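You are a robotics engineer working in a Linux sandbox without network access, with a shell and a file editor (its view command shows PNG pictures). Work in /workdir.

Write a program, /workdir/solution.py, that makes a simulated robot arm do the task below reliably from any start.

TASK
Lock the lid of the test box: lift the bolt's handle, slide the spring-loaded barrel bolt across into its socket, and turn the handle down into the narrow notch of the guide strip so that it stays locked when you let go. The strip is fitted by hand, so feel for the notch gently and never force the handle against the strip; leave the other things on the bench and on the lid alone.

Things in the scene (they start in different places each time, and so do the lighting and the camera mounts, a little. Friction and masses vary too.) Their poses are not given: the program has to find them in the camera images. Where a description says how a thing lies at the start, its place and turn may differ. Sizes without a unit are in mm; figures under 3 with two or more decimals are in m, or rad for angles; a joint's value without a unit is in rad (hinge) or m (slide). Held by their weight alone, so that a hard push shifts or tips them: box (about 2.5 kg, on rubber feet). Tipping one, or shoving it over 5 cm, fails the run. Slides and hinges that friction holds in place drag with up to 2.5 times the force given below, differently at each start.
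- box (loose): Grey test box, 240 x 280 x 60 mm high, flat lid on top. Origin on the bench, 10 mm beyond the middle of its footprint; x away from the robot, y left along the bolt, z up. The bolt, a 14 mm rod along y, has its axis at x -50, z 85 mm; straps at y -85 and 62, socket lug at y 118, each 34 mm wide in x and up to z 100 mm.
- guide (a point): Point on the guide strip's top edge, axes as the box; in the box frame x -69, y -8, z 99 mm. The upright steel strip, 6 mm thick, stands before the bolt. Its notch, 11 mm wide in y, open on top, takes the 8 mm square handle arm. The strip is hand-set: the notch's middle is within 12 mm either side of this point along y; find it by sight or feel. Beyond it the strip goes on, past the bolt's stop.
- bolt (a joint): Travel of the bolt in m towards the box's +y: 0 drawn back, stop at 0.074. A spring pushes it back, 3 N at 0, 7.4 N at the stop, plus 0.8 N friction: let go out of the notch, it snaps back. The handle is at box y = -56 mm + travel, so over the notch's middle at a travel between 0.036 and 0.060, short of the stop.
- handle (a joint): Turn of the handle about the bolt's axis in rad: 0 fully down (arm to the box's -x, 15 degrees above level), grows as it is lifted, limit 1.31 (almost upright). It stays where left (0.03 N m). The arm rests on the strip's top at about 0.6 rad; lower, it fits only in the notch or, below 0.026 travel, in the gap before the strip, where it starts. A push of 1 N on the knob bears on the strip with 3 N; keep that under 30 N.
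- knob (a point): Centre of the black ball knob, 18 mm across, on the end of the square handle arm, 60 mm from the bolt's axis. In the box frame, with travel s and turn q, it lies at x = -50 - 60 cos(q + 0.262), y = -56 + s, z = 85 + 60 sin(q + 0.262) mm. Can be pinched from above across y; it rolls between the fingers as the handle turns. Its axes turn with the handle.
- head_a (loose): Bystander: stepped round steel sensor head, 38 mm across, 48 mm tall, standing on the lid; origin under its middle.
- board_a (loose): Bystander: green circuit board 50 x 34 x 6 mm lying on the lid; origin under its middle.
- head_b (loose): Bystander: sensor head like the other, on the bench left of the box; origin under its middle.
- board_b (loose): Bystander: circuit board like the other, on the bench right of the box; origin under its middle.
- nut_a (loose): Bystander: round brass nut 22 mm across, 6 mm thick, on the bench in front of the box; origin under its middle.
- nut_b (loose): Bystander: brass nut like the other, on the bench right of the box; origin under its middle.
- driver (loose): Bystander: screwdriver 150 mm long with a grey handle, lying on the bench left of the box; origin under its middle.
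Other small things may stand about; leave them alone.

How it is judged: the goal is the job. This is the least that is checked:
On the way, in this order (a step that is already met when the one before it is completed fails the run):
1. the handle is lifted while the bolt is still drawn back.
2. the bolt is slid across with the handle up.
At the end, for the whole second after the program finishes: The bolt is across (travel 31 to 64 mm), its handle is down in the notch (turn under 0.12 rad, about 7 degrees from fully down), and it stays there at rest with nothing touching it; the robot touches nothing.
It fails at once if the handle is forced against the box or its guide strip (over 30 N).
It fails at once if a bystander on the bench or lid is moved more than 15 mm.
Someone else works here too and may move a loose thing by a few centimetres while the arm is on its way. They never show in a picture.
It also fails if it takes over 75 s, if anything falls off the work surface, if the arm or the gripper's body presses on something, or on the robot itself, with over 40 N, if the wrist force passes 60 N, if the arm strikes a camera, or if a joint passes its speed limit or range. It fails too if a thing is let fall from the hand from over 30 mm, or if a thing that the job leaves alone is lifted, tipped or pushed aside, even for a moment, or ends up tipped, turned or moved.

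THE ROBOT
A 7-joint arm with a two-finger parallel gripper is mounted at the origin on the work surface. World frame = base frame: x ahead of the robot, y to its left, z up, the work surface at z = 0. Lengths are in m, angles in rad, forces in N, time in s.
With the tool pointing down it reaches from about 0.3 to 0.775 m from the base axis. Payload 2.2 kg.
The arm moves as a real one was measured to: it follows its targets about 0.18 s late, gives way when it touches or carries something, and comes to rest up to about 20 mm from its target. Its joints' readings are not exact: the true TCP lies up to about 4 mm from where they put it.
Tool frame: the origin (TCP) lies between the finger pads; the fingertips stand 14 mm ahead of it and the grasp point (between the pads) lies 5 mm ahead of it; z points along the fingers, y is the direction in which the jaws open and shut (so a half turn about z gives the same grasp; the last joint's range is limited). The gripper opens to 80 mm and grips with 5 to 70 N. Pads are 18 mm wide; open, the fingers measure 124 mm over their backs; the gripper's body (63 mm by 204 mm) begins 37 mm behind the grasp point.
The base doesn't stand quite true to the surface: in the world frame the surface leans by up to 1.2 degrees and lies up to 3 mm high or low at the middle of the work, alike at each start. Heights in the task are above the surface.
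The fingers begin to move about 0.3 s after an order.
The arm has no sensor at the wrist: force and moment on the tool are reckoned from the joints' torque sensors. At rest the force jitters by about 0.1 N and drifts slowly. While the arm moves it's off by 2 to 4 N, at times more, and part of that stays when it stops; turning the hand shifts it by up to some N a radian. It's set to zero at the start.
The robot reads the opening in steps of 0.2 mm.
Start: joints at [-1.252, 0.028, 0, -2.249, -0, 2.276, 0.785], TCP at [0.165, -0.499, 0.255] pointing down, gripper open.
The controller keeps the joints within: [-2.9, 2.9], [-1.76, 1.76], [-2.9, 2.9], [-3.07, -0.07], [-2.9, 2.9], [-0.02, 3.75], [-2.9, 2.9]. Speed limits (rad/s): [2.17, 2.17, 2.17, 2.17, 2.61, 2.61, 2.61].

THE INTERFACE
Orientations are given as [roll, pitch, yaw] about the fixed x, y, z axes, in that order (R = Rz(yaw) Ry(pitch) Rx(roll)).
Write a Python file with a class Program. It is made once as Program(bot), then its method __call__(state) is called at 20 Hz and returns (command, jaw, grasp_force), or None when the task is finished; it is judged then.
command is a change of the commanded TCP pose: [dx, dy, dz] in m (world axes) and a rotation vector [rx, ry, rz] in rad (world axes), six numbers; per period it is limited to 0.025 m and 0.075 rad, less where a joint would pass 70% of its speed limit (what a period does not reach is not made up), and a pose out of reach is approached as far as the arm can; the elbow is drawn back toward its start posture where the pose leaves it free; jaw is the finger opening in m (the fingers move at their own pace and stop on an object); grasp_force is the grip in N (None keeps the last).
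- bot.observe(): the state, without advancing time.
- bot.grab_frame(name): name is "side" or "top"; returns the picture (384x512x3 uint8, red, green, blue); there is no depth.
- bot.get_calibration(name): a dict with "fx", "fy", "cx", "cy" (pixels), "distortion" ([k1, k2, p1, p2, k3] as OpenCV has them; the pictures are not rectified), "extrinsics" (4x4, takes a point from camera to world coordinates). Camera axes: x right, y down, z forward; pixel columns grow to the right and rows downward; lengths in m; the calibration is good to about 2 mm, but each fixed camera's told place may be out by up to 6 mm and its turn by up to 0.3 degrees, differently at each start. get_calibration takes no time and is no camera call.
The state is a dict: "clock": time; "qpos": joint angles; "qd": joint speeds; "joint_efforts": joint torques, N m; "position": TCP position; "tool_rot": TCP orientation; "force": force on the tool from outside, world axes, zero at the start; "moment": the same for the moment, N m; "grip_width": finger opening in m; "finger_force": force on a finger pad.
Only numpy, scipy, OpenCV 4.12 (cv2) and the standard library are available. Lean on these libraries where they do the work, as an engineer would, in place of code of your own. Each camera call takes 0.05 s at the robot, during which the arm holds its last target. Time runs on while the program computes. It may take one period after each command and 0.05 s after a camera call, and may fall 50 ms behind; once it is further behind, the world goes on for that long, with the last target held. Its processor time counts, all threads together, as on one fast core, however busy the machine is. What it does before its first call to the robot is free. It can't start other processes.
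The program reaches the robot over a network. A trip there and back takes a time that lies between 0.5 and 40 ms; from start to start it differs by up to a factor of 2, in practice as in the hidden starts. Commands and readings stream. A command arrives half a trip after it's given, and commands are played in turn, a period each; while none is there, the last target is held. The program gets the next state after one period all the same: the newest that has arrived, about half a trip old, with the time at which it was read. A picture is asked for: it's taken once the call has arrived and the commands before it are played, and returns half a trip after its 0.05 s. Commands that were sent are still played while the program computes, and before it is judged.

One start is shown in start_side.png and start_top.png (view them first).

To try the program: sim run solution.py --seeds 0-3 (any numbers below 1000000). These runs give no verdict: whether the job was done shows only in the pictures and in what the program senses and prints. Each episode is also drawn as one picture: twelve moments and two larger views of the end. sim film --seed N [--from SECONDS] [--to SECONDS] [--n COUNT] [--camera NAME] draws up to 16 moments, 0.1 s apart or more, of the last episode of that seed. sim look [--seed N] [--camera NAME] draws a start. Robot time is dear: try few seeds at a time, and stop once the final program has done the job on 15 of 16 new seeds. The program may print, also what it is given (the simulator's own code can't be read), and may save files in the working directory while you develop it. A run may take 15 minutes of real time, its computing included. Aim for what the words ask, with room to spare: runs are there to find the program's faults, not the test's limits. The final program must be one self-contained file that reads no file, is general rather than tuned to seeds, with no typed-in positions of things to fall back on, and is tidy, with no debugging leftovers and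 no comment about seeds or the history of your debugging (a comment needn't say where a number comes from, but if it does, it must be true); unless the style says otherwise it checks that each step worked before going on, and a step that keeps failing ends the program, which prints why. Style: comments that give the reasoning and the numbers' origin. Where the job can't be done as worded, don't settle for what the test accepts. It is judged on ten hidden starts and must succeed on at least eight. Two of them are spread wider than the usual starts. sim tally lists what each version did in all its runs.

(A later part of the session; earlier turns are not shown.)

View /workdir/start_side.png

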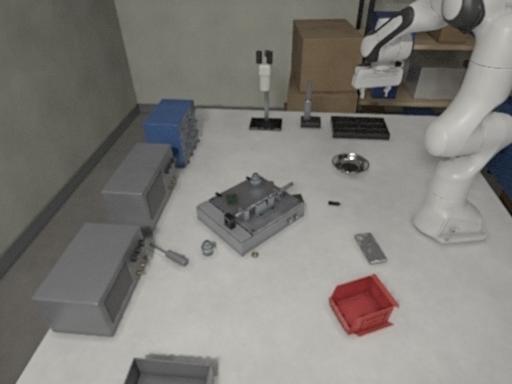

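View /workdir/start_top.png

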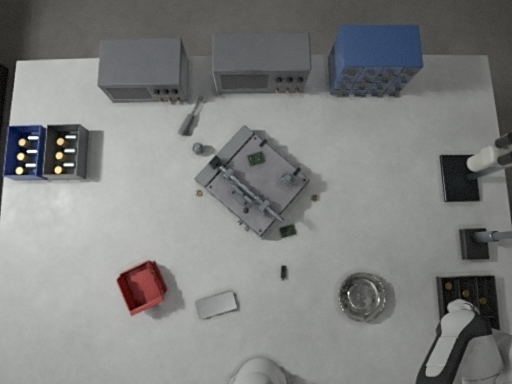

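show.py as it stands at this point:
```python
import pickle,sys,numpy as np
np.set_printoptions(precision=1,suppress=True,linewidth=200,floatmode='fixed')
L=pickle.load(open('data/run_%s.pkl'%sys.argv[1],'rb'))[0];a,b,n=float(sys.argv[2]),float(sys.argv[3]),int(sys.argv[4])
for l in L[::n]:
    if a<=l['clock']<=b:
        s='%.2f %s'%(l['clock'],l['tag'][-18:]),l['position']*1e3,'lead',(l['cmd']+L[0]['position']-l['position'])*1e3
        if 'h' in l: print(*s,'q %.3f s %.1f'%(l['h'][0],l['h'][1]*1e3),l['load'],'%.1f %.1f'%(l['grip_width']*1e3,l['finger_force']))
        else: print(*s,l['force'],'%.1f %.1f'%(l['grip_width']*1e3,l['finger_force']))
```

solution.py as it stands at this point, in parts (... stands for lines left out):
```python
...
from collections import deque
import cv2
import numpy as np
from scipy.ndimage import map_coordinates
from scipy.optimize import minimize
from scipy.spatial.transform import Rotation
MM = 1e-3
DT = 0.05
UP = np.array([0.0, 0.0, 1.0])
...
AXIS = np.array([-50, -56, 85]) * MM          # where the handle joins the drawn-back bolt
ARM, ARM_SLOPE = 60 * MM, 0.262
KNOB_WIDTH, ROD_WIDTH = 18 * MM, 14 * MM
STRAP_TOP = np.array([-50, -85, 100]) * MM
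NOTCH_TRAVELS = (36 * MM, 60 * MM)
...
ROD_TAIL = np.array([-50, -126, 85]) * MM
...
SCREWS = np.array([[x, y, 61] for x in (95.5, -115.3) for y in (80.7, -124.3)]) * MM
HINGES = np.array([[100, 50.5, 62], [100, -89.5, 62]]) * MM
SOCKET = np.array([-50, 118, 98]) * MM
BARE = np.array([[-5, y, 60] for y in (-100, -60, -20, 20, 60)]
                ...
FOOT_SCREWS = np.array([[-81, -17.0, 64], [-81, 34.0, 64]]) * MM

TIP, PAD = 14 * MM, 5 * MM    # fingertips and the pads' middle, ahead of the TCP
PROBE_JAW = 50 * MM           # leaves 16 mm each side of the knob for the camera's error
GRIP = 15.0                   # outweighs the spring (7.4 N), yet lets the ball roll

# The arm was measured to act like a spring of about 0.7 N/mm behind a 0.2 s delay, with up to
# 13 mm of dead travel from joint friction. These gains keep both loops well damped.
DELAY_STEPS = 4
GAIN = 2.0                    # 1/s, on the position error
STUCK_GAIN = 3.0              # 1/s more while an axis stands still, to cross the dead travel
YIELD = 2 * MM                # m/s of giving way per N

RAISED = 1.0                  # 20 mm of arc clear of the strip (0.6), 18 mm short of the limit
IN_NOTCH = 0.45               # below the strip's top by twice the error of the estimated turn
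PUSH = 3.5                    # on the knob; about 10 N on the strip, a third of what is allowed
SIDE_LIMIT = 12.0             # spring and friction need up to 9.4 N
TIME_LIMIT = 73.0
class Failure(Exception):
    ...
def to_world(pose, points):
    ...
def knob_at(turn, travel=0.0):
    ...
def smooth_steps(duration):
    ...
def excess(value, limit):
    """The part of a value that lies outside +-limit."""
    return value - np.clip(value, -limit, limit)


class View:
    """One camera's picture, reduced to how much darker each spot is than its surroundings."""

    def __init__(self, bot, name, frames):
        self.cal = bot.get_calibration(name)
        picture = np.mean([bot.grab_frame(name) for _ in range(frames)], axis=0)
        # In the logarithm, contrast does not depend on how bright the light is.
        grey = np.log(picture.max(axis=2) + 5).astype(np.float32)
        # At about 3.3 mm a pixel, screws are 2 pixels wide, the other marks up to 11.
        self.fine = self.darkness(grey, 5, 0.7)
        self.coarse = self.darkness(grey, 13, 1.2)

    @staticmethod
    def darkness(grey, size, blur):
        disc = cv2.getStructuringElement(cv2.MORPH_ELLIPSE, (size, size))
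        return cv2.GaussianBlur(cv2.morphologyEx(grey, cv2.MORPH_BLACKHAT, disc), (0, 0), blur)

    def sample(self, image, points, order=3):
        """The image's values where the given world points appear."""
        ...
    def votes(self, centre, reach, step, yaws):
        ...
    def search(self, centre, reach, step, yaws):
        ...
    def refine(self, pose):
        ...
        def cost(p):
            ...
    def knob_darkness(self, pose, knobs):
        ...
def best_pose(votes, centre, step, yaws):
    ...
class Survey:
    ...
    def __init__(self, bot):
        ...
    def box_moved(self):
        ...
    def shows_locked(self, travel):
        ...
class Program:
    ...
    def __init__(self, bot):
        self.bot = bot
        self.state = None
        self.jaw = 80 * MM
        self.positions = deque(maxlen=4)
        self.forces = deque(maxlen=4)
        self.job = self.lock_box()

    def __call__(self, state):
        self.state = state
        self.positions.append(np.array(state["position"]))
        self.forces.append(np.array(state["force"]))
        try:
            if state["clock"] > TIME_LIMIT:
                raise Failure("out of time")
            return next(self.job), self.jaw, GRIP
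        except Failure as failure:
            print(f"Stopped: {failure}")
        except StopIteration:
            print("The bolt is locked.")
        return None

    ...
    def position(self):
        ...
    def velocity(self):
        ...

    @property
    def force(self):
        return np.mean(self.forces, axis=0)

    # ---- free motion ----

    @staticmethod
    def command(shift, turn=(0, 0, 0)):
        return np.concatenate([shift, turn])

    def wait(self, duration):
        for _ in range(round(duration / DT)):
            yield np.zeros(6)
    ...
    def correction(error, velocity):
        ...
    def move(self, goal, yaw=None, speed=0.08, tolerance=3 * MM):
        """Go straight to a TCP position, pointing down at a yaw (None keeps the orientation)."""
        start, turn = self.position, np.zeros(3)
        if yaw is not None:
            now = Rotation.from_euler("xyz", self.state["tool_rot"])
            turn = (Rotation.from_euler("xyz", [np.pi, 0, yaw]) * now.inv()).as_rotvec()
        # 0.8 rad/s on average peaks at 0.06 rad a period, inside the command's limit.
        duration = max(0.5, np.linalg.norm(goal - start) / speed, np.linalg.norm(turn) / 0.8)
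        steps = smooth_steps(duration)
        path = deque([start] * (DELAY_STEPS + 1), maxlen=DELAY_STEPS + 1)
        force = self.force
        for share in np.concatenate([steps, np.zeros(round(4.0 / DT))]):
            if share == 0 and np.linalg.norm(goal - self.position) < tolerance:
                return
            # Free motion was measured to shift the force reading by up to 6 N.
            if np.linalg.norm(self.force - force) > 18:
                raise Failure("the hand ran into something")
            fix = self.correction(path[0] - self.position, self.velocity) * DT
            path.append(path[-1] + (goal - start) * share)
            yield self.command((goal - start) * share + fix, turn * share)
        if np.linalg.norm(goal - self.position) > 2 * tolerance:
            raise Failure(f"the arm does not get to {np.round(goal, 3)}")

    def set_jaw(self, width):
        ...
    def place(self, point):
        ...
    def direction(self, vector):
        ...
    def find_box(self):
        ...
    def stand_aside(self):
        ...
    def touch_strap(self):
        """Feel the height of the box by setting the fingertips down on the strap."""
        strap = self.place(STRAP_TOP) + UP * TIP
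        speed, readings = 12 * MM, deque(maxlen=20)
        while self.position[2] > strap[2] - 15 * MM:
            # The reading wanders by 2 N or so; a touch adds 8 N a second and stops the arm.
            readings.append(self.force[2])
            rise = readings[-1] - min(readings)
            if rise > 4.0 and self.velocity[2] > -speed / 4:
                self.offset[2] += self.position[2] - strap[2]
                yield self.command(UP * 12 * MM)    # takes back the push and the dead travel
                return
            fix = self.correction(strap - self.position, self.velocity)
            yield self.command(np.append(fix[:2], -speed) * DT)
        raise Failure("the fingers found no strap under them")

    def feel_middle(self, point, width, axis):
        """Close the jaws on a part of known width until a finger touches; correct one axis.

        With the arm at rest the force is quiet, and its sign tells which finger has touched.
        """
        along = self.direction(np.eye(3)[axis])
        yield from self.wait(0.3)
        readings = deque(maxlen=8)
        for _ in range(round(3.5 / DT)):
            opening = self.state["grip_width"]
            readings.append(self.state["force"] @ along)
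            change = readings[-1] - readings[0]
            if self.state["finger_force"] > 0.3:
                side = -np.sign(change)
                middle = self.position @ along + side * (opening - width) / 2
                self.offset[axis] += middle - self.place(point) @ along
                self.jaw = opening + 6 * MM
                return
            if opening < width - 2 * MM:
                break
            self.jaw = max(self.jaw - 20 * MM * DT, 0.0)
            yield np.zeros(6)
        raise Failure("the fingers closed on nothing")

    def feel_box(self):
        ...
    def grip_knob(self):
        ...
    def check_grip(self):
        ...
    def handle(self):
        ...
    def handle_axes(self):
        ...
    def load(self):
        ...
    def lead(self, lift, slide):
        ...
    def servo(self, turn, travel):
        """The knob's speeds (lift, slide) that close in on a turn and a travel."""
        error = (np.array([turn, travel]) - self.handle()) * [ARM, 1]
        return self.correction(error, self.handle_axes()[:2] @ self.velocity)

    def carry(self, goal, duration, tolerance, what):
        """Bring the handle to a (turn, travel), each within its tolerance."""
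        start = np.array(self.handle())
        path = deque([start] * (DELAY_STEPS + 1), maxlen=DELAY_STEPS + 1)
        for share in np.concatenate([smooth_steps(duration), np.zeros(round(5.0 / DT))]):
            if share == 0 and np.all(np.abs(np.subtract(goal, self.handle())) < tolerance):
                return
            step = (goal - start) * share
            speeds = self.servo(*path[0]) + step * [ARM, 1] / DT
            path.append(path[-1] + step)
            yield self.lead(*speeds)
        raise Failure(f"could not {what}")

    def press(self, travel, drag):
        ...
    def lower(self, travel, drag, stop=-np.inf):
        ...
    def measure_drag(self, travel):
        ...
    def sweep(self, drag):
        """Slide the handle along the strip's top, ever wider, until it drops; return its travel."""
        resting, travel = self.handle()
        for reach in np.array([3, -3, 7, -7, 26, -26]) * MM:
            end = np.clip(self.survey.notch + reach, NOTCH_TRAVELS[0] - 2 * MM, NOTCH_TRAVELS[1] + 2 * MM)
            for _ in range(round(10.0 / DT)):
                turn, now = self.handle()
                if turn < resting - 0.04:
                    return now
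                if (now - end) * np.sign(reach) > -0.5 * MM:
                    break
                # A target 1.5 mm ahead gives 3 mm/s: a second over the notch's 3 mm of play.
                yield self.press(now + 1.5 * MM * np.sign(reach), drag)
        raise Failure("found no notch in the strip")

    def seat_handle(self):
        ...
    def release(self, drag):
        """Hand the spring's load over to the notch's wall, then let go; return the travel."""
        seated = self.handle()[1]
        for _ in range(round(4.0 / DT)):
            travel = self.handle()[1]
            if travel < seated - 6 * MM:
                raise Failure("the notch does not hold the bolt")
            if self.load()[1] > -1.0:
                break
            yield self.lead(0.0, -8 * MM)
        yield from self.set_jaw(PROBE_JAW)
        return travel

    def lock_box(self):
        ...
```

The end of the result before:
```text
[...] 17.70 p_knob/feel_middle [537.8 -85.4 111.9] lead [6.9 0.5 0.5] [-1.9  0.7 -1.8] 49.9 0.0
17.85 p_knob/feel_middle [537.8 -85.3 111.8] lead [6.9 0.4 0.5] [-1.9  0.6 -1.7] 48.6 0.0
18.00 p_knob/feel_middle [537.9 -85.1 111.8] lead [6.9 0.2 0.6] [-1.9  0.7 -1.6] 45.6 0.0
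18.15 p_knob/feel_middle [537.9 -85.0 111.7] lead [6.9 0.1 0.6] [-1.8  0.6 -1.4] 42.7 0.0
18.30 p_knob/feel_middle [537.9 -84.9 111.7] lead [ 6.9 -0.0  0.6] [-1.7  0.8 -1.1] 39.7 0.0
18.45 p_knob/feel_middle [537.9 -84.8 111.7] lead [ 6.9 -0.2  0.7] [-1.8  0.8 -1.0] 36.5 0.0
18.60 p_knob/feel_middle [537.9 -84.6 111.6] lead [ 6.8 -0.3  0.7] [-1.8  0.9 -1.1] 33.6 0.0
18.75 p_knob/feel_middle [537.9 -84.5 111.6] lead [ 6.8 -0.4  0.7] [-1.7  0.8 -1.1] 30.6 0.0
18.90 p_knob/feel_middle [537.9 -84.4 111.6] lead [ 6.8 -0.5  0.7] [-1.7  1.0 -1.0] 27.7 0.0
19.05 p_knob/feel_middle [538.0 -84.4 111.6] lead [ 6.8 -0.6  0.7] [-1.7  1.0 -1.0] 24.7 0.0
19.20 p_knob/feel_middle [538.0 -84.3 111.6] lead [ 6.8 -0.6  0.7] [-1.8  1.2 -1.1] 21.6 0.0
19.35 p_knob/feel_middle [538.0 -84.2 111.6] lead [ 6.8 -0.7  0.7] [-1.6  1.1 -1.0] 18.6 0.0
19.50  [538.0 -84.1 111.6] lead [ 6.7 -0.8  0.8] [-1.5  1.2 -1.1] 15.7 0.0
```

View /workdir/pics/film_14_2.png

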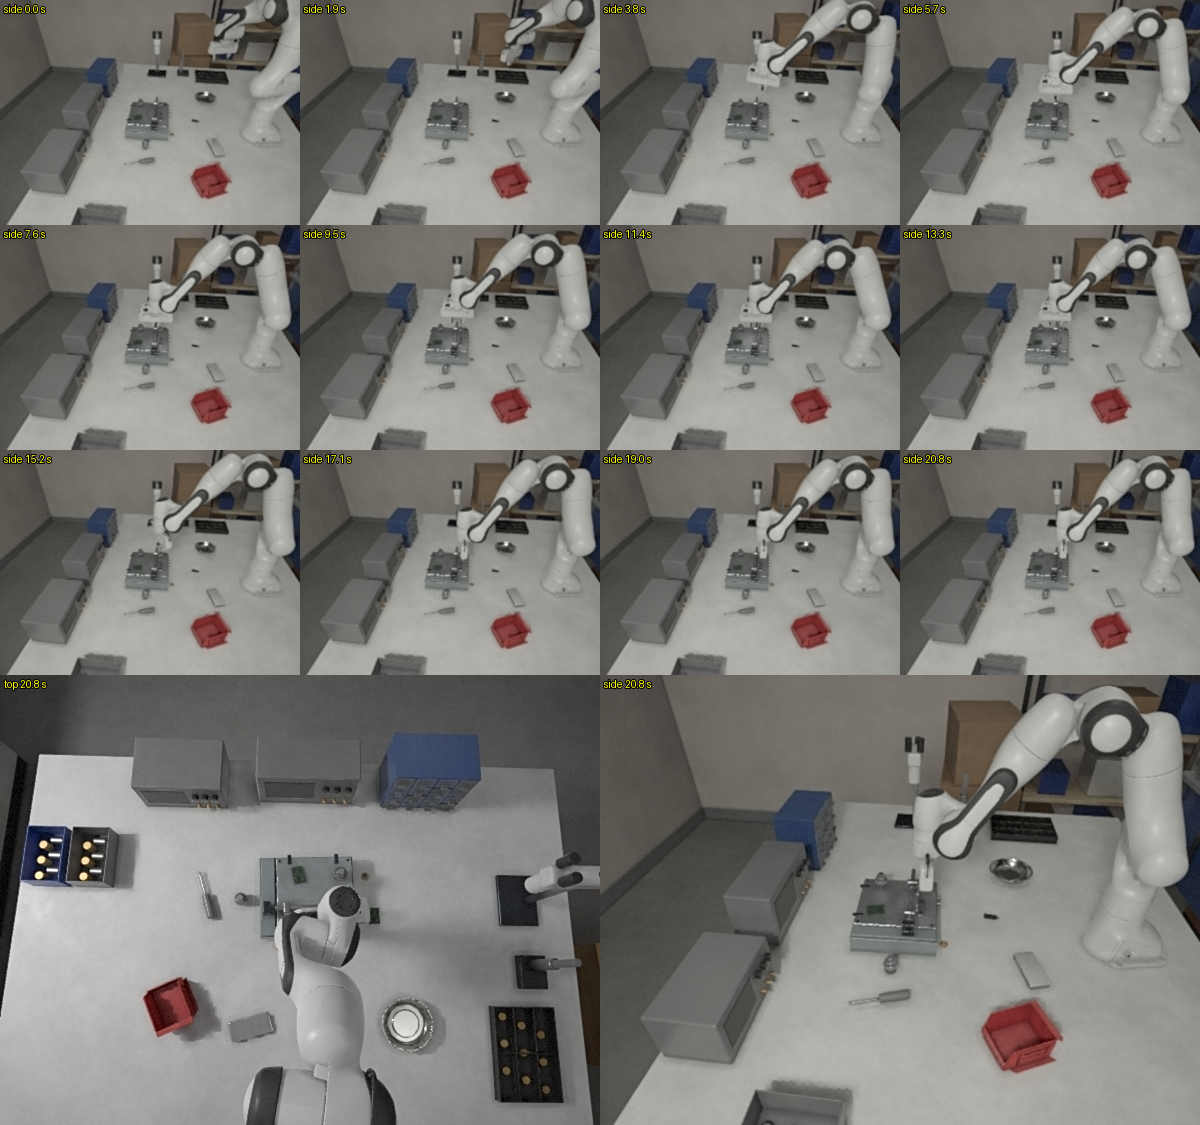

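```bash
cd /workdir; python3 - <<'E'
s=open('solution.py').read()
def rep(a,b):
    global s
    assert s.count(a)==1,a
    s=s.replace(a,b)
rep('''# 13 mm of dead travel from joint friction. These gains keep both loops well damped.
DELAY_STEPS = 4
GAIN = 2.0                    # 1/s, on the position error
STUCK_GAIN = 3.0              # 1/s more while an axis stands still, to cross the dead travel
''','''# 13 mm of dead travel from joint friction. So the commands still on their way count as done
# (a Smith predictor): the loop can then be fast through the dead travel without overshooting.
DELAY_STEPS = 5
GAIN = 10.0                   # 1/s, on the predicted position error
''')
rep('''        self.job = self.lock_box()
''','''        self.sent = deque([np.zeros(3)], maxlen=DELAY_STEPS)
        self.job = self.lock_box()
''')
rep('''            return next(self.job), self.jaw, GRIP
''','''            command = next(self.job)
            self.sent.append(command[:3])
            return command, self.jaw, GRIP
''')
a=s.index('    @staticmethod\n    def correction');b=s.index('    def move(')
s=s[:a]+'''    def correction(self, error, axes=np.eye(3)):
        """The speeds at which to move the command to close a position error along some axes."""
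        return np.clip(GAIN * (error - axes @ sum(self.sent)), -40 * MM, 40 * MM)

'''+s[b:]
rep('''        path = deque([start] * (DELAY_STEPS + 1), maxlen=DELAY_STEPS + 1)
        force = self.force
''','''        target, force = start, self.force
''')
rep('''            if share == 0 and np.linalg.norm(goal - self.position) < tolerance:
''','''            # It has arrived if it is near, and too slow to coast out of the tolerance.
            coast = np.linalg.norm(self.velocity) * DELAY_STEPS * DT
            if share == 0 and np.linalg.norm(goal - self.position) + coast < tolerance:
''')
rep('''            fix = self.correction(path[0] - self.position, self.velocity) * DT
            path.append(path[-1] + (goal - start) * share)
            yield self.command((goal - start) * share + fix, turn * share)
''','''            step = (goal - start) * share
            yield self.command(step + self.correction(target - self.position) * DT, turn * share)
            target = target + step
''')
rep("self.correction(strap - self.position, self.velocity)","self.correction(strap - self.position)")
rep('''                side = -np.sign(change)
                middle = self.position @ along + side * (opening - width) / 2
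''','''                # The touching finger is pushed outward, so the part lies towards the force.
                middle = self.position @ along + np.sign(change) * (opening - width) / 2
''')
rep("for _ in range(round(3.5 / DT)):","for _ in range(round(4.0 / DT)):")
rep("self.jaw - 20 * MM * DT","self.jaw - 13 * MM * DT")
rep("self.correction(error, self.handle_axes()[:2] @ self.velocity)","self.correction(error, self.handle_axes()[:2])")
rep('''        start = np.array(self.handle())
        path = deque([start] * (DELAY_STEPS + 1), maxlen=DELAY_STEPS + 1)
''','''        start = target = np.array(self.handle())
''')
rep('''            speeds = self.servo(*path[0]) + step * [ARM, 1] / DT
            path.append(path[-1] + step)
            yield self.lead(*speeds)
''','''            yield self.lead(*(self.servo(*target) + step * [ARM, 1] / DT))
            target = target + step
''')
rep('''1.5 mm ahead gives 3 mm/s: a second over''','''1.5 mm ahead gives 4 mm/s: most of a second over''')
open('solution.py','w').write(s)
E
cat solution.py tail.py > dev.py; sim run dev.py --seeds 2;  python3 show.py 627_-26 16 75 3
```

```text
seed 2: ran (44.48 s, 0.28 s of it while the program computed)
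  peaks (forces smoothed over 0.04 s; joint_speed as a share of its limit): {'wrist_N': 12.7, 'joint_speed': 0.47}
  printed:
    The bolt is locked.
    pose [ 0.628 -0.026  0.038] side [1.5 9. ] turn 0.19 notch 51.0 off [-4.3  0.7 -4.6] 627_-26
    find_box 5.7 feel_box 13.5 grip_knob 6.9 carry 4.8 measure_drag 1.5 lower 5.4 release 2.1 stand_aside 3.0
    end q -0.017 s 49.3; load min [-4.3 -8.7 -7.4] max [ 6.6 -0.2  5.4] width 16.8..16.8
seed 2 drawn, picture: /workdir/pics/film_15_2.png
1 run
16.05 feel_box/move [ 588.6 -156.9  100.2] lead [-4.7  2.1 41.2] [-3.7  1.9 -0.1] 49.9 0.0
16.20 feel_box/move [ 589.6 -157.3  118.8] lead [-8.5  4.0 33.5] [-1.8  1.5 -0.7] 49.9 0.0
16.35 feel_box/move [ 589.8 -157.6  138.7] lead [-12.1   5.8  14.9] [-1.8  1.3 -1.1] 49.9 0.0
16.50 feel_box/move [ 587.4 -156.9  148.9] lead [-11.2   6.2   4.7] [-0.7  1.5 -1.1] 49.9 0.0
16.65 feel_box/move [ 583.3 -155.4  148.5] lead [-6.6  4.9  6.7] [-1.3  1.3 -0.5] 49.9 0.0
16.80 feel_box/move [ 581.5 -154.4  146.9] lead [-4.4  3.9  9.9] [-1.6  0.5 -0.6] 49.9 0.0
16.95 feel_box/move [ 581.7 -154.1  147.4] lead [-6.2  4.7  7.5] [-1.8  0.1 -0.5] 49.9 0.0
17.10 feel_box/move [ 581.7 -153.8  147.7] lead [-8.7  7.4  8.0] [-1.8  0.4 -1.1] 49.9 0.0
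17.25 feel_box/move [ 580.1 -152.2  147.1] lead [-11.3  10.1   8.2] [-1.8 -0.4 -1.4] 49.9 0.0
17.40 feel_box/move [ 577.0 -148.8  147.1] lead [-13.1  12.6   9.0] [-2.1  0.2 -1.4] 49.9 0.0
17.55 feel_box/move [ 572.4 -143.1  147.5] lead [-14.4  12.6   8.6] [-1.9  0.3 -1.9] 49.9 0.0
17.70 feel_box/move [ 567.5 -136.5  148.5] lead [-16.0  12.7   7.6] [-0.6  0.1 -0.7] 49.9 0.0
17.85 feel_box/move [ 561.6 -130.1  148.8] lead [-17.1  13.5   7.6] [-1.4  0.3  0.1] 49.9 0.0
18.00 feel_box/move [ 555.0 -123.3  148.7] lead [-17.1  14.2   8.0] [-0.2  1.1 -0.4] 49.9 0.0
18.15 feel_box/move [ 548.2 -116.0  148.9] lead [-16.7  13.9   8.3] [0.1 1.3 0.5] 49.9 0.0
18.30 feel_box/move [ 541.5 -108.6  149.5] lead [-15.5  12.6   7.9] [-0.0  2.4  0.8] 49.9 0.0
18.45 feel_box/move [ 535.3 -101.9  150.1] lead [-13.6  10.9   7.4] [-0.9  1.5  1.0] 49.9 0.0
18.60 feel_box/move [529.8 -96.1 150.5] lead [-10.9   8.7   7.0] [-0.3  1.9 -0.7] 49.9 0.0
18.75 feel_box/move [525.5 -91.7 150.7] lead [-7.7  5.9  6.7] [ 0.1  1.2 -0.8] 49.9 0.0
18.90 feel_box/move [522.8 -89.2 150.8] lead [-5.0  4.3  6.4] [ 0.6  2.3 -0.3] 49.9 0.0
19.05 feel_box/move [521.6 -88.8 150.9] lead [-3.7  5.2  6.2] [ 0.4  2.3 -0.4] 49.9 0.0
19.20 feel_box/move [521.2 -88.8 150.8] lead [-3.1  6.0  6.3] [ 0.4  2.6 -0.5] 49.9 0.0
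19.35 grip_knob/move [521.3 -87.9 150.7] lead [-3.5  3.8  4.1] [ 0.4  2.3 -0.3] 49.9 0.0
19.50 grip_knob/move [521.3 -86.9 150.4] lead [-3.3  2.9 -1.6] [ 0.5  2.3 -0.4] 49.9 0.0
19.65 grip_knob/move [520.3 -86.2 148.9] lead [-1.7  1.2 -8.6] [-0.3  2.6  0.2] 49.9 0.0
19.80 grip_knob/move [518.5 -85.8 145.8] lead [  1.8   0.6 -16.5] [0.0 2.8 0.8] 49.9 0.0
19.95 grip_knob/move [518.0 -86.5 138.6] lead [  3.8   1.4 -18.8] [0.2 3.2 0.3] 49.9 0.0
20.10 grip_knob/move [518.1 -86.6 127.5] lead [  5.2   1.7 -13.1] [-1.3  2.0 -0.5] 49.9 0.0
20.25 grip_knob/move [517.7 -86.2 117.3] lead [ 7.5  1.0 -3.4] [-0.9  2.0 -1.3] 49.9 0.0
20.40 grip_knob/move [517.3 -85.7 112.3] lead [9.7 0.2 1.6] [-1.0  1.6 -1.1] 49.9 0.0
20.55 grip_knob/move [518.2 -85.6 112.5] lead [10.1 -0.1  0.7] [-1.1  1.3 -1.6] 49.9 0.0
20.70 grip_knob/move [520.0 -85.9 113.6] lead [ 8.6  0.1 -1.4] [-1.4  1.6 -2.0] 49.9 0.0
20.85 grip_knob/move [520.7 -86.1 113.4] lead [ 8.3  0.1 -2.0] [-1.8  1.4 -2.0] 49.9 0.0
21.00 grip_knob/move [520.9 -86.0 112.3] lead [ 8.3 -0.1 -0.9] [-1.5  1.9 -1.6] 49.9 0.0
21.15 b/feel_middle/wait [521.3 -86.0 111.6] lead [ 8.0 -0.2 -0.2] [-1.4  2.2 -1.5] 49.9 0.0
21.30 b/feel_middle/wait [521.6 -86.1 111.4] lead [ 7.7 -0.1 -0.0] [-1.6  2.3 -1.6] 49.9 0.0
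21.45 p_knob/feel_middle [521.8 -86.0 111.5] lead [ 7.6 -0.1 -0.1] [-1.6  2.2 -1.6] 49.9 0.0
21.60 p_knob/feel_middle [521.8 -85.9 111.5] lead [ 7.5 -0.2 -0.1] [-1.5  2.2 -1.5] 49.9 0.0
21.75 p_knob/feel_middle [521.8 -85.8 111.5] lead [ 7.5 -0.4 -0.1] [-1.5  2.1 -1.4] 49.9 0.0
21.90 p_knob/feel_middle [521.8 -85.7 111.4] lead [ 7.5 -0.4 -0.1] [-1.3  1.8 -1.5] 48.4 0.0
22.05 p_knob/feel_middle [521.8 -85.7 111.4] lead [ 7.5 -0.5 -0.0] [-1.2  1.5 -1.6] 46.5 0.0
22.20 p_knob/feel_middle [521.9 -85.6 111.4] lead [ 7.5 -0.6 -0.0] [-1.3  1.8 -1.4] 44.5 0.0
22.35 p_knob/feel_middle [521.9 -85.5 111.4] lead [ 7.5 -0.7 -0.0] [-1.2  1.7 -1.4] 42.7 0.0
22.50 p_knob/feel_middle [521.9 -85.4 111.4] lead [ 7.4 -0.7 -0.0] [-1.3  1.4 -1.5] 40.6 0.0
22.65 p_knob/feel_middle [521.9 -85.4 111.4] lead [ 7.4 -0.8 -0.0] [-1.3  1.3 -1.6] 38.8 0.0
22.80 p_knob/feel_middle [521.9 -85.3 111.4] lead [ 7.4 -0.9 -0.0] [-1.3  1.2 -1.5] 36.8 0.0
22.95 p_knob/feel_middle [521.9 -85.3 111.4] lead [ 7.4 -0.9  0.0] [-1.1  1.3 -1.4] 34.7 0.0
23.10 p_knob/feel_middle [521.9 -85.2 111.4] lead [ 7.4 -1.0  0.0] [-1.3  1.3 -1.3] 32.9 0.0
23.25 p_knob/feel_middle [522.0 -85.1 111.4] lead [ 7.4 -1.0  0.0] [-1.3  1.3 -1.1] 30.9 0.0
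23.40 p_knob/feel_middle [522.0 -85.1 111.4] lead [ 7.4 -1.1  0.0] [-1.4  1.3 -1.1] 29.1 0.0
23.55 p_knob/feel_middle [522.0 -85.1 111.4] lead [ 7.4 -1.1  0.0] [-1.5  1.1 -1.0] 27.0 0.0
23.70 p_knob/feel_middle [522.0 -85.0 111.4] lead [ 7.4 -1.2  0.0] [-1.5  1.1 -1.0] 25.0 0.0
23.85 p_knob/feel_middle [522.0 -85.0 111.4] lead [ 7.3 -1.2  0.0] [-1.5  1.0 -0.9] 23.2 0.0
24.00 p_knob/feel_middle [522.0 -84.9 111.4] lead [ 7.3 -1.2  0.0] [-1.5  1.1 -0.8] 21.1 0.0
24.15 grip_knob/move [522.0 -85.0 111.4] lead [ 7.3 -1.2  0.0] [-1.3  0.6 -0.9] 19.3 0.4
24.30 grip_knob/move [522.0 -85.8 111.4] lead [ 7.1 -0.0  0.1] [-1.0  1.6 -0.8] 17.3 5.2
24.45 grip_knob/move [522.0 -85.7 111.4] lead [ 6.9 -0.2  0.2] [-1.0  0.9 -0.7] 16.8 15.0
24.60 grip_knob/move [522.1 -85.3 111.4] lead [ 6.6 -0.8  0.3] [-0.8  1.2 -0.5] 24.3 0.0
24.75 grip_knob/move [522.2 -84.8 111.3] lead [ 6.3 -1.9  0.4] [-0.9  0.7 -0.6] 25.2 0.0
24.90 grip_knob/wait [522.2 -85.0 111.3] lead [ 6.2 -1.7  0.4] [-0.5  0.6 -0.4] 25.2 0.0
25.05 grip_knob/wait [522.1 -85.6 111.3] lead [ 6.3 -1.1  0.4] [-0.5  0.8 -0.7] 25.2 0.0
25.20 grip_knob/wait [522.0 -85.8 111.3] lead [ 6.4 -1.0  0.4] [-0.3  1.0 -0.8] 25.2 0.0
25.35 grip_knob/wait [522.0 -85.7 111.3] lead [ 6.3 -1.1  0.4] [-0.4  1.0 -0.9] 25.2 0.0
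25.50 grip_knob/wait [522.1 -85.6 111.3] lead [ 6.3 -1.1  0.5] [-0.5  1.0 -0.8] 23.6 0.0
25.65 grip_knob/wait [522.0 -85.8 111.3] lead [ 6.4 -1.0  0.5] [-0.0  0.7 -1.1] 16.8 15.0
25.80 grip_knob/wait [522.0 -85.8 111.3] lead [ 6.4 -1.0  0.5] [ 0.1  0.8 -1.1] 16.8 15.0
25.95 grip_knob/wait [522.0 -85.8 111.3] lead [ 6.4 -1.0  0.5] [ 0.1  0.8 -1.1] 16.8 15.0
26.10 grip_knob/wait [522.0 -85.8 111.3] lead [ 6.4 -1.0  0.5] [ 0.1  0.7 -1.0] 16.8 15.0
26.25 carry [522.0 -85.8 111.3] lead [ 6.7 -1.0  1.2] q 0.190 s -0.1 [-0.1 -0.2 -0.6] 16.8 15.0
26.40 carry [522.1 -85.8 111.3] lead [ 7.6 -0.9  3.1] q 0.190 s -0.1 [-0.3 -0.2 -0.5] 16.8 15.0
26.55 carry [522.1 -85.8 111.4] lead [ 9.2 -0.9  6.4] q 0.191 s -0.1 [-0.8 -0.2 -0.1] 16.8 15.0
26.70 carry [522.3 -85.8 111.5] lead [11.6 -0.7 11.6] q 0.194 s -0.2 [-1.5 -0.3  1.1] 16.8 15.0
26.85 carry [522.6 -85.8 111.8] lead [14.1 -0.5 18.5] q 0.201 s -0.2 [-1.6 -0.2  4.3] 16.8 15.0
27.00 carry [524.2 -85.8 114.7] lead [15.3 -0.3 23.5] q 0.256 s -0.3 [-2.6 -0.2  5.2] 16.8 15.0
27.15 carry [528.9 -85.7 121.4] lead [13.4 -0.2 22.2] q 0.393 s -0.3 [-4.3 -0.5  2.3] 16.8 15.0
27.30 carry [535.1 -85.5 128.0] lead [10.4 -0.1 18.9] q 0.547 s -0.4 [-3.9 -0.6 -0.9] 16.8 15.0
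27.45 carry [539.6 -85.4 132.1] lead [ 9.6  0.1 17.4] q 0.649 s -0.4 [-3.8 -0.8 -3.3] 16.8 15.0
27.60 carry [542.6 -85.3 134.6] lead [11.3  0.3 16.4] q 0.716 s -0.4 [-3.6 -1.8 -7.1] 16.8 15.0
27.75 carry [545.4 -85.2 136.5] lead [13.5  0.6 15.3] q 0.771 s -0.5 [-3.4 -1.4 -7.1] 16.8 15.0
27.90 carry [548.8 -85.1 138.5] lead [13.8  0.9 13.6] q 0.837 s -0.5 [-3.2 -1.2 -5.7] 16.8 15.0
28.05 carry [552.2 -85.1 140.1] lead [12.8  1.2 11.7] q 0.900 s -0.6 [-3.1 -1.0 -4.8] 16.8 15.0
28.20 carry [554.8 -85.0 141.2] lead [9.8 1.1 9.4] q 0.947 s -0.6 [-2.6 -0.4 -4.1] 16.8 15.0
28.35 carry [556.3 -85.0 141.7] lead [7.8 2.0 7.9] q 0.974 s -0.6 [-2.6 -0.5 -2.9] 16.8 15.0
28.50 carry [556.3 -84.9 141.7] lead [7.7 3.8 7.5] q 0.974 s -0.6 [-2.5 -0.6 -2.2] 16.8 15.0
28.65 carry [556.3 -84.8 141.7] lead [6.8 6.8 6.9] q 0.974 s -0.5 [-2.5 -1.2 -2.0] 16.8 15.0
28.80 carry [556.3 -84.7 141.7] lead [ 6.8 11.5  6.7] q 0.974 s -0.4 [-2.3 -2.3 -1.7] 16.8 15.0
28.95 carry [556.4 -84.3 141.7] lead [ 5.8 17.3  6.3] q 0.975 s -0.0 [-2.2 -3.6 -1.3] 16.8 15.0
29.10 carry [556.7 -81.9 141.7] lead [ 5.0 21.6  6.3] q 0.982 s 2.4 [-1.9 -4.8  0.8] 16.8 15.0
29.25 carry [557.5 -77.2 142.0] lead [ 2.8 23.1  6.2] q 0.999 s 7.1 [-1.6 -6.4  3.6] 16.8 15.0
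29.40 carry [558.4 -71.3 142.3] lead [ 0.4 22.8  6.4] q 1.018 s 13.0 [-2.3 -6.7  3.7] 16.8 15.0
29.55 carry [559.2 -65.8 142.6] lead [-2.4 22.7  6.5] q 1.035 s 18.4 [-2.6 -7.0  4.0] 16.8 15.0
29.70 carry [559.7 -61.1 142.8] lead [-5.0 23.3  6.7] q 1.049 s 23.1 [-2.6 -7.1  3.7] 16.8 15.0
29.85 carry [559.5 -56.4 142.8] lead [-6.5 23.7  6.9] q 1.048 s 27.8 [-2.0 -7.6  3.0] 16.8 15.0
30.00 carry [559.3 -51.5 142.8] lead [-7.9 23.1  6.9] q 1.047 s 32.7 [-1.5 -8.2  1.9] 16.8 15.0
30.15 carry [558.3 -47.0 142.7] lead [-7.8 22.4  7.1] q 1.034 s 37.2 [-0.6 -8.4  1.3] 16.8 15.0
30.30 carry [557.1 -43.3 142.3] lead [-6.9 21.9  7.3] q 1.014 s 41.0 [ 0.1 -8.0  0.7] 16.8 15.0
30.45 carry [556.4 -40.2 142.2] lead [-6.4 21.2  7.5] q 1.004 s 44.1 [ 0.2 -8.0  0.8] 16.8 15.0
30.60 carry [556.1 -37.6 142.1] lead [-6.2 20.2  7.5] q 1.002 s 46.7 [-0.1 -8.3  0.5] 16.8 15.0
30.75 carry [556.0 -35.7 142.1] lead [-6.1 18.9  7.5] q 1.001 s 48.7 [-0.1 -8.4  0.3] 16.8 15.0
30.90 carry [555.9 -34.6 142.1] lead [-6.0 18.3  7.5] q 1.000 s 49.7 [ 0.1 -8.4  0.2] 16.8 15.0
31.05 andle/measure_drag [555.9 -34.1 142.1] lead [-7.1 18.0  7.2] q 1.000 s 50.2 [ 0.1 -8.7  0.2] 16.8 15.0
31.20 andle/measure_drag [555.6 -33.7 142.0] lead [-8.6 17.7  6.7] q 0.995 s 50.6 [ 0.3 -8.7  0.1] 16.8 15.0
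31.35 andle/measure_drag [554.3 -33.5 141.6] lead [-9.0 17.4  6.5] q 0.972 s 50.9 [ 0.8 -8.5 -0.2] 16.8 15.0
31.50 andle/measure_drag [552.8 -33.3 141.1] lead [-9.1 17.1  6.5] q 0.945 s 51.1 [ 1.7 -7.7 -0.8] 16.8 15.0
31.65 andle/measure_drag [551.5 -33.2 140.6] lead [-9.5 16.9  6.2] q 0.923 s 51.2 [ 2.2 -7.2 -1.2] 16.8 15.0
31.80 andle/measure_drag [550.2 -33.2 140.0] lead [-9.9 16.5  6.0] q 0.900 s 51.4 [ 2.5 -6.8 -1.1] 16.8 15.0
31.95 andle/measure_drag [549.0 -33.1 139.5] lead [-10.2  16.2   5.8] q 0.877 s 51.5 [ 2.6 -6.3 -1.3] 16.8 15.0
32.10 andle/measure_drag [547.8 -33.0 138.9] lead [-10.6  15.8   5.5] q 0.854 s 51.6 [ 2.4 -6.3 -1.4] 16.8 15.0
32.25 andle/measure_drag [546.5 -32.9 138.3] lead [-10.9  15.3   5.1] q 0.832 s 51.7 [ 2.5 -6.2 -1.6] 16.8 15.0
32.40 andle/measure_drag [545.4 -32.9 137.7] lead [-11.2  14.8   4.7] q 0.810 s 51.8 [ 2.7 -6.1 -1.7] 16.8 15.0
32.55 seat_handle/lower [544.1 -32.8 137.0] lead [-11.3  14.3   4.4] q 0.786 s 51.9 [ 2.4 -6.4 -1.2] 16.8 15.0
32.70 seat_handle/lower [542.7 -32.8 136.2] lead [-11.4  13.8   4.3] q 0.760 s 52.0 [ 2.2 -6.5 -0.9] 16.8 15.0
32.85 seat_handle/lower [541.3 -32.9 135.4] lead [-11.4  13.4   4.2] q 0.732 s 52.0 [ 2.4 -6.1 -0.8] 16.8 15.0
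33.00 seat_handle/lower [539.9 -32.9 134.5] lead [-11.3  13.0   4.2] q 0.704 s 52.0 [ 2.6 -5.7 -0.9] 16.8 15.0
33.15 seat_handle/lower [538.5 -33.0 133.6] lead [-11.2  12.6   4.2] q 0.676 s 52.0 [ 2.6 -5.6 -0.6] 16.8 15.0
33.30 seat_handle/lower [537.3 -33.0 132.6] lead [-11.2  12.1   4.1] q 0.650 s 52.0 [ 2.3 -5.7 -0.5] 16.8 15.0
33.45 seat_handle/lower [536.0 -33.1 131.7] lead [-11.3  11.7   4.0] q 0.625 s 52.0 [ 2.3 -5.5 -0.5] 16.8 15.0
33.60 seat_handle/lower [534.8 -33.1 130.7] lead [-11.4  11.3   3.8] q 0.598 s 52.0 [ 2.1 -5.0 -0.6] 16.8 15.0
33.75 seat_handle/lower [533.5 -33.2 129.7] lead [-11.4  10.9   3.8] q 0.571 s 52.0 [ 2.5 -5.1 -0.4] 16.8 15.0
33.90 seat_handle/lower [532.2 -33.2 128.6] lead [-11.2  10.5   3.8] q 0.543 s 52.0 [ 2.7 -5.1 -0.5] 16.8 15.0
34.05 seat_handle/lower [531.1 -33.5 127.5] lead [-11.2  10.4   3.8] q 0.517 s 51.8 [ 2.7 -5.4 -1.0] 16.8 15.0
34.20 seat_handle/lower [530.1 -33.8 126.5] lead [-11.1  10.5   3.6] q 0.493 s 51.5 [ 2.7 -5.4 -1.7] 16.8 15.0
34.35 seat_handle/lower [529.1 -34.0 125.5] lead [-11.0  10.5   3.2] q 0.471 s 51.4 [ 2.6 -5.5 -2.2] 16.8 15.0
34.50 seat_handle/lower [528.3 -34.1 124.7] lead [-10.8  10.5   2.6] q 0.451 s 51.3 [ 2.7 -5.4 -2.7] 16.8 15.0
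34.65 seat_handle/lower [527.5 -34.2 123.8] lead [-10.6  10.7   1.9] q 0.432 s 51.2 [ 2.6 -5.4 -3.1] 16.8 15.0
34.80 seat_handle/lower [526.8 -34.2 123.0] lead [-10.4  10.6   0.9] q 0.414 s 51.2 [ 2.2 -5.4 -3.4] 16.8 15.0
34.95 seat_handle/lower [526.1 -34.2 122.3] lead [-10.2  10.7  -0.2] q 0.398 s 51.2 [ 2.1 -5.7 -3.7] 16.8 15.0
35.10 seat_handle/lower [525.5 -34.2 121.5] lead [-10.0  10.6  -1.4] q 0.381 s 51.3 [ 2.1 -5.9 -3.9] 16.8 15.0
35.25 seat_handle/lower [524.8 -34.2 120.8] lead [-9.7 10.6 -2.6] q 0.365 s 51.3 [ 2.0 -5.8 -4.4] 16.8 15.0
35.40 seat_handle/lower [524.3 -34.2 120.1] lead [-9.1 10.5 -4.0] q 0.350 s 51.3 [ 2.2 -5.9 -5.1] 16.8 15.0
35.55 seat_handle/lower [523.4 -34.2 119.0] lead [-8.4 10.5 -5.1] q 0.327 s 51.3 [ 2.1 -6.1 -4.6] 16.8 15.0
35.70 seat_handle/lower [522.4 -34.2 117.5] lead [-7.5 10.5 -5.6] q 0.297 s 51.3 [ 2.2 -6.1 -4.1] 16.8 15.0
35.85 seat_handle/lower [521.4 -34.3 115.9] lead [-6.5 10.5 -5.8] q 0.266 s 51.3 [ 2.7 -5.6 -3.7] 16.8 15.0
36.00 seat_handle/lower [520.4 -34.4 114.3] lead [-5.6 10.6 -5.9] q 0.236 s 51.3 [ 2.8 -5.6 -3.3] 16.8 15.0
36.15 seat_handle/lower [519.6 -34.4 112.8] lead [-5.0 10.7 -6.0] q 0.208 s 51.2 [ 2.6 -5.1 -2.6] 16.8 15.0
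36.30 seat_handle/lower [518.8 -34.5 111.4] lead [-4.7 10.7 -6.2] q 0.182 s 51.2 [ 2.4 -4.9 -1.8] 16.8 15.0
36.45 seat_handle/lower [518.1 -34.5 109.9] lead [-4.6 10.8 -6.3] q 0.156 s 51.2 [ 2.3 -4.9 -0.9] 16.8 15.0
36.60 seat_handle/lower [517.4 -34.5 108.4] lead [-4.6 10.8 -6.3] q 0.128 s 51.2 [ 2.4 -5.2 -0.5] 16.8 15.0
36.75 seat_handle/lower [516.8 -34.5 106.9] lead [-4.5 10.7 -6.3] q 0.101 s 51.2 [ 2.5 -5.5 -0.6] 16.8 15.0
36.90 seat_handle/lower [516.1 -34.6 105.3] lead [-4.4 10.7 -6.3] q 0.074 s 51.2 [ 2.6 -5.3 -0.9] 16.8 15.0
37.05 seat_handle/lower [515.6 -34.6 103.8] lead [-4.4 10.7 -6.2] q 0.048 s 51.3 [ 2.8 -5.4 -1.1] 16.8 15.0
37.20 seat_handle/lower [515.1 -34.6 102.4] lead [-4.2 10.7 -6.2] q 0.023 s 51.3 [ 3.0 -5.1 -1.3] 16.8 15.0
37.35 seat_handle/lower [514.7 -34.6 101.0] lead [-4.0 10.7 -6.2] q -0.001 s 51.3 [ 3.1 -4.6 -1.4] 16.8 15.0
37.50 seat_handle/lower [514.4 -34.7 100.0] lead [-4.0 10.8 -6.2] q -0.018 s 51.2 [ 4.1 -4.2 -0.7] 16.8 15.0
37.65 seat_handle/lower [514.4 -34.8 100.0] lead [-4.1 11.1 -6.6] q -0.018 s 51.0 [ 5.6 -4.1  0.5] 16.8 15.0
37.80 seat_handle/lower [514.4 -34.9 100.0] lead [-4.1 11.3 -6.6] q -0.018 s 51.0 [ 6.3 -4.2  0.8] 16.8 15.0
37.95 release [514.4 -34.9 100.0] lead [-4.1 10.5 -6.5] q -0.018 s 51.0 [ 6.6 -4.2  1.0] 16.8 15.0
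38.10 release [514.4 -35.0 100.0] lead [-4.0  9.4 -6.5] q -0.018 s 50.9 [ 6.5 -4.2  0.9] 16.8 15.0
38.25 release [514.4 -35.5 100.0] lead [-4.0  8.8 -6.6] q -0.018 s 50.3 [ 6.0 -4.1  0.6] 16.8 15.0
38.40 release [514.5 -36.3 100.0] lead [-4.0  8.3 -6.6] q -0.017 s 49.6 [ 5.0 -3.9 -0.0] 16.8 15.0
38.55 release [514.5 -36.3 100.0] lead [-3.9  7.2 -6.6] q -0.017 s 49.5 [ 4.7 -3.4 -0.1] 16.8 15.0
38.70 release [514.5 -36.4 100.0] lead [-3.9  6.0 -6.6] q -0.017 s 49.5 [ 4.7 -2.9 -0.1] 16.8 15.0
38.85 release [514.5 -36.4 100.0] lead [-3.8  4.8 -6.6] q -0.017 s 49.4 [ 4.7 -2.4 -0.2] 16.8 15.0
39.00 release [514.5 -36.5 100.0] lead [-3.8  3.7 -6.6] q -0.017 s 49.4 [ 4.7 -1.9 -0.3] 16.8 15.0
39.15 release [514.5 -36.5 100.0] lead [-3.7  2.5 -6.6] q -0.017 s 49.4 [ 4.6 -1.4 -0.4] 16.8 15.0
39.30 release [514.5 -36.5 100.0] lead [-3.7  1.4 -6.6] q -0.017 s 49.3 [ 4.6 -1.0 -0.4] 16.8 15.0
39.45 release/set_jaw [514.5 -36.6 100.0] lead [-3.7  1.4 -6.6] q -0.017 s 49.3 [ 4.5 -0.7 -0.5] 16.8 15.0
39.60 release/set_jaw [514.5 -36.6 100.0] lead [-3.7  1.4 -6.6] q -0.017 s 49.3 [ 4.5 -0.5 -0.5] 16.8 15.0
39.75 release/set_jaw [513.4 -36.5  98.7] lead [-2.6  1.3 -5.3] q -0.041 s 49.4 [ 3.3  0.1 -0.5] 22.2 0.0
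39.90 release/set_jaw [510.7 -36.3  94.8] lead [ 0.0  1.1 -1.4] q -0.110 s 49.7 [ 1.1  1.3 -0.2] 36.8 0.0
40.05 stand_aside/move [510.2 -36.3  93.5] lead [0.6 1.1 0.9] q -0.132 s 49.8 [0.7 1.4 0.0] 48.8 0.0
40.20 stand_aside/move [510.2 -36.3  93.5] lead [ 0.6  1.1 13.4] q -0.132 s 49.7 [0.8 1.1 0.2] 49.9 0.0
40.35 stand_aside/move [510.4 -36.3  94.1] lead [ 0.2  1.1 35.3] q -0.123 s 49.7 [0.4 1.0 0.2] 49.9 0.0
40.50 stand_aside/move [513.0 -36.4 103.4] lead [-4.4  1.4 54.7] q 0.029 s 49.5 [-2.2  1.1  0.1] 49.9 0.0
40.65 stand_aside/move [514.0 -36.4 126.5] lead [-6.8  1.4 56.5] q 0.341 s 49.5 [-3.1  1.6 -0.4] 49.9 0.0
40.80 stand_aside/move [513.4 -36.3 157.8] lead [-7.5  1.2 39.7] q 0.612 s 49.7 [-1.9  1.5 -0.9] 49.9 0.0
40.95 stand_aside/move [511.7 -36.1 183.8] lead [-6.1  0.9 15.7] q 0.745 s 49.9 [-0.7  1.9 -1.0] 49.9 0.0
41.10 stand_aside/move [510.7 -35.9 196.2] lead [-5.2  0.6  4.3] q 0.790 s 50.1 [ 0.2  1.0 -1.4] 49.9 0.0
41.25 stand_aside/move [510.3 -35.9 196.9] lead [-7.5 -3.5  3.6] q 0.790 s 50.1 [ 0.2 -0.1 -1.2] 49.9 0.0
41.40 stand_aside/move [509.7 -36.0 196.4] lead [-19.9 -23.3   6.1] q 0.784 s 50.1 [ 0.6  0.1 -1.4] 49.9 0.0
41.55 stand_aside/move [505.4 -43.1 194.3] lead [-36.5 -46.4  13.1] q 0.745 s 43.1 [ 1.4  1.3 -1.4] 49.9 0.0
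41.70 stand_aside/move [492.7 -68.4 194.7] lead [-51.4 -57.5  17.6] q 0.663 s 18.4 [ 1.1  2.6 -2.0] 49.9 0.0
41.85 stand_aside/move [ 471.0 -106.3  199.4] lead [-60.1 -58.5  17.2] q 0.562 s -18.8 [ 0.0  1.8 -1.0] 49.9 0.0
42.00 stand_aside/move [ 441.6 -147.7  205.7] lead [-59.9 -56.1  13.4] q 0.461 s -59.0 [-0.2  2.2 -0.3] 49.9 0.0
42.15 stand_aside/move [ 409.2 -188.5  211.1] lead [-53.6 -52.3  10.3] q 0.374 s -98.6 [0.9 1.9 0.2] 49.9 0.0
42.30 stand_aside/move [ 378.5 -226.4  214.5] lead [-43.2 -47.0   8.6] q 0.306 s -135.2 [1.2 0.8 0.3] 49.9 0.0
42.45 stand_aside/move [ 352.6 -260.5  216.8] lead [-30.4 -34.8   7.5] q 0.258 s -168.4 [ 2.5  0.8 -0.6] 49.9 0.0
42.60 stand_aside/move [ 332.1 -286.2  216.9] lead [-12.8 -18.7   8.7] q 0.221 s -193.3 [ 2.5  0.6 -0.7] 49.9 0.0
42.75 stand_aside/move [ 320.5 -299.8  217.2] lead [ -2.1 -11.1   9.7] q 0.203 s -206.4 [1.7 0.1 0.0] 49.9 0.0
42.90 stand_aside/move [ 318.4 -305.2  219.5] lead [ -1.3 -11.7   6.9] q 0.206 s -211.8 [0.2 0.7 0.5] 49.9 0.0
43.05  [ 317.1 -309.7  221.9] lead [  0.1 -10.2   3.9] q 0.211 s -216.2 [-0.2  0.7  0.8] 49.9 0.0
```

View /workdir/pics/film_15_2.png

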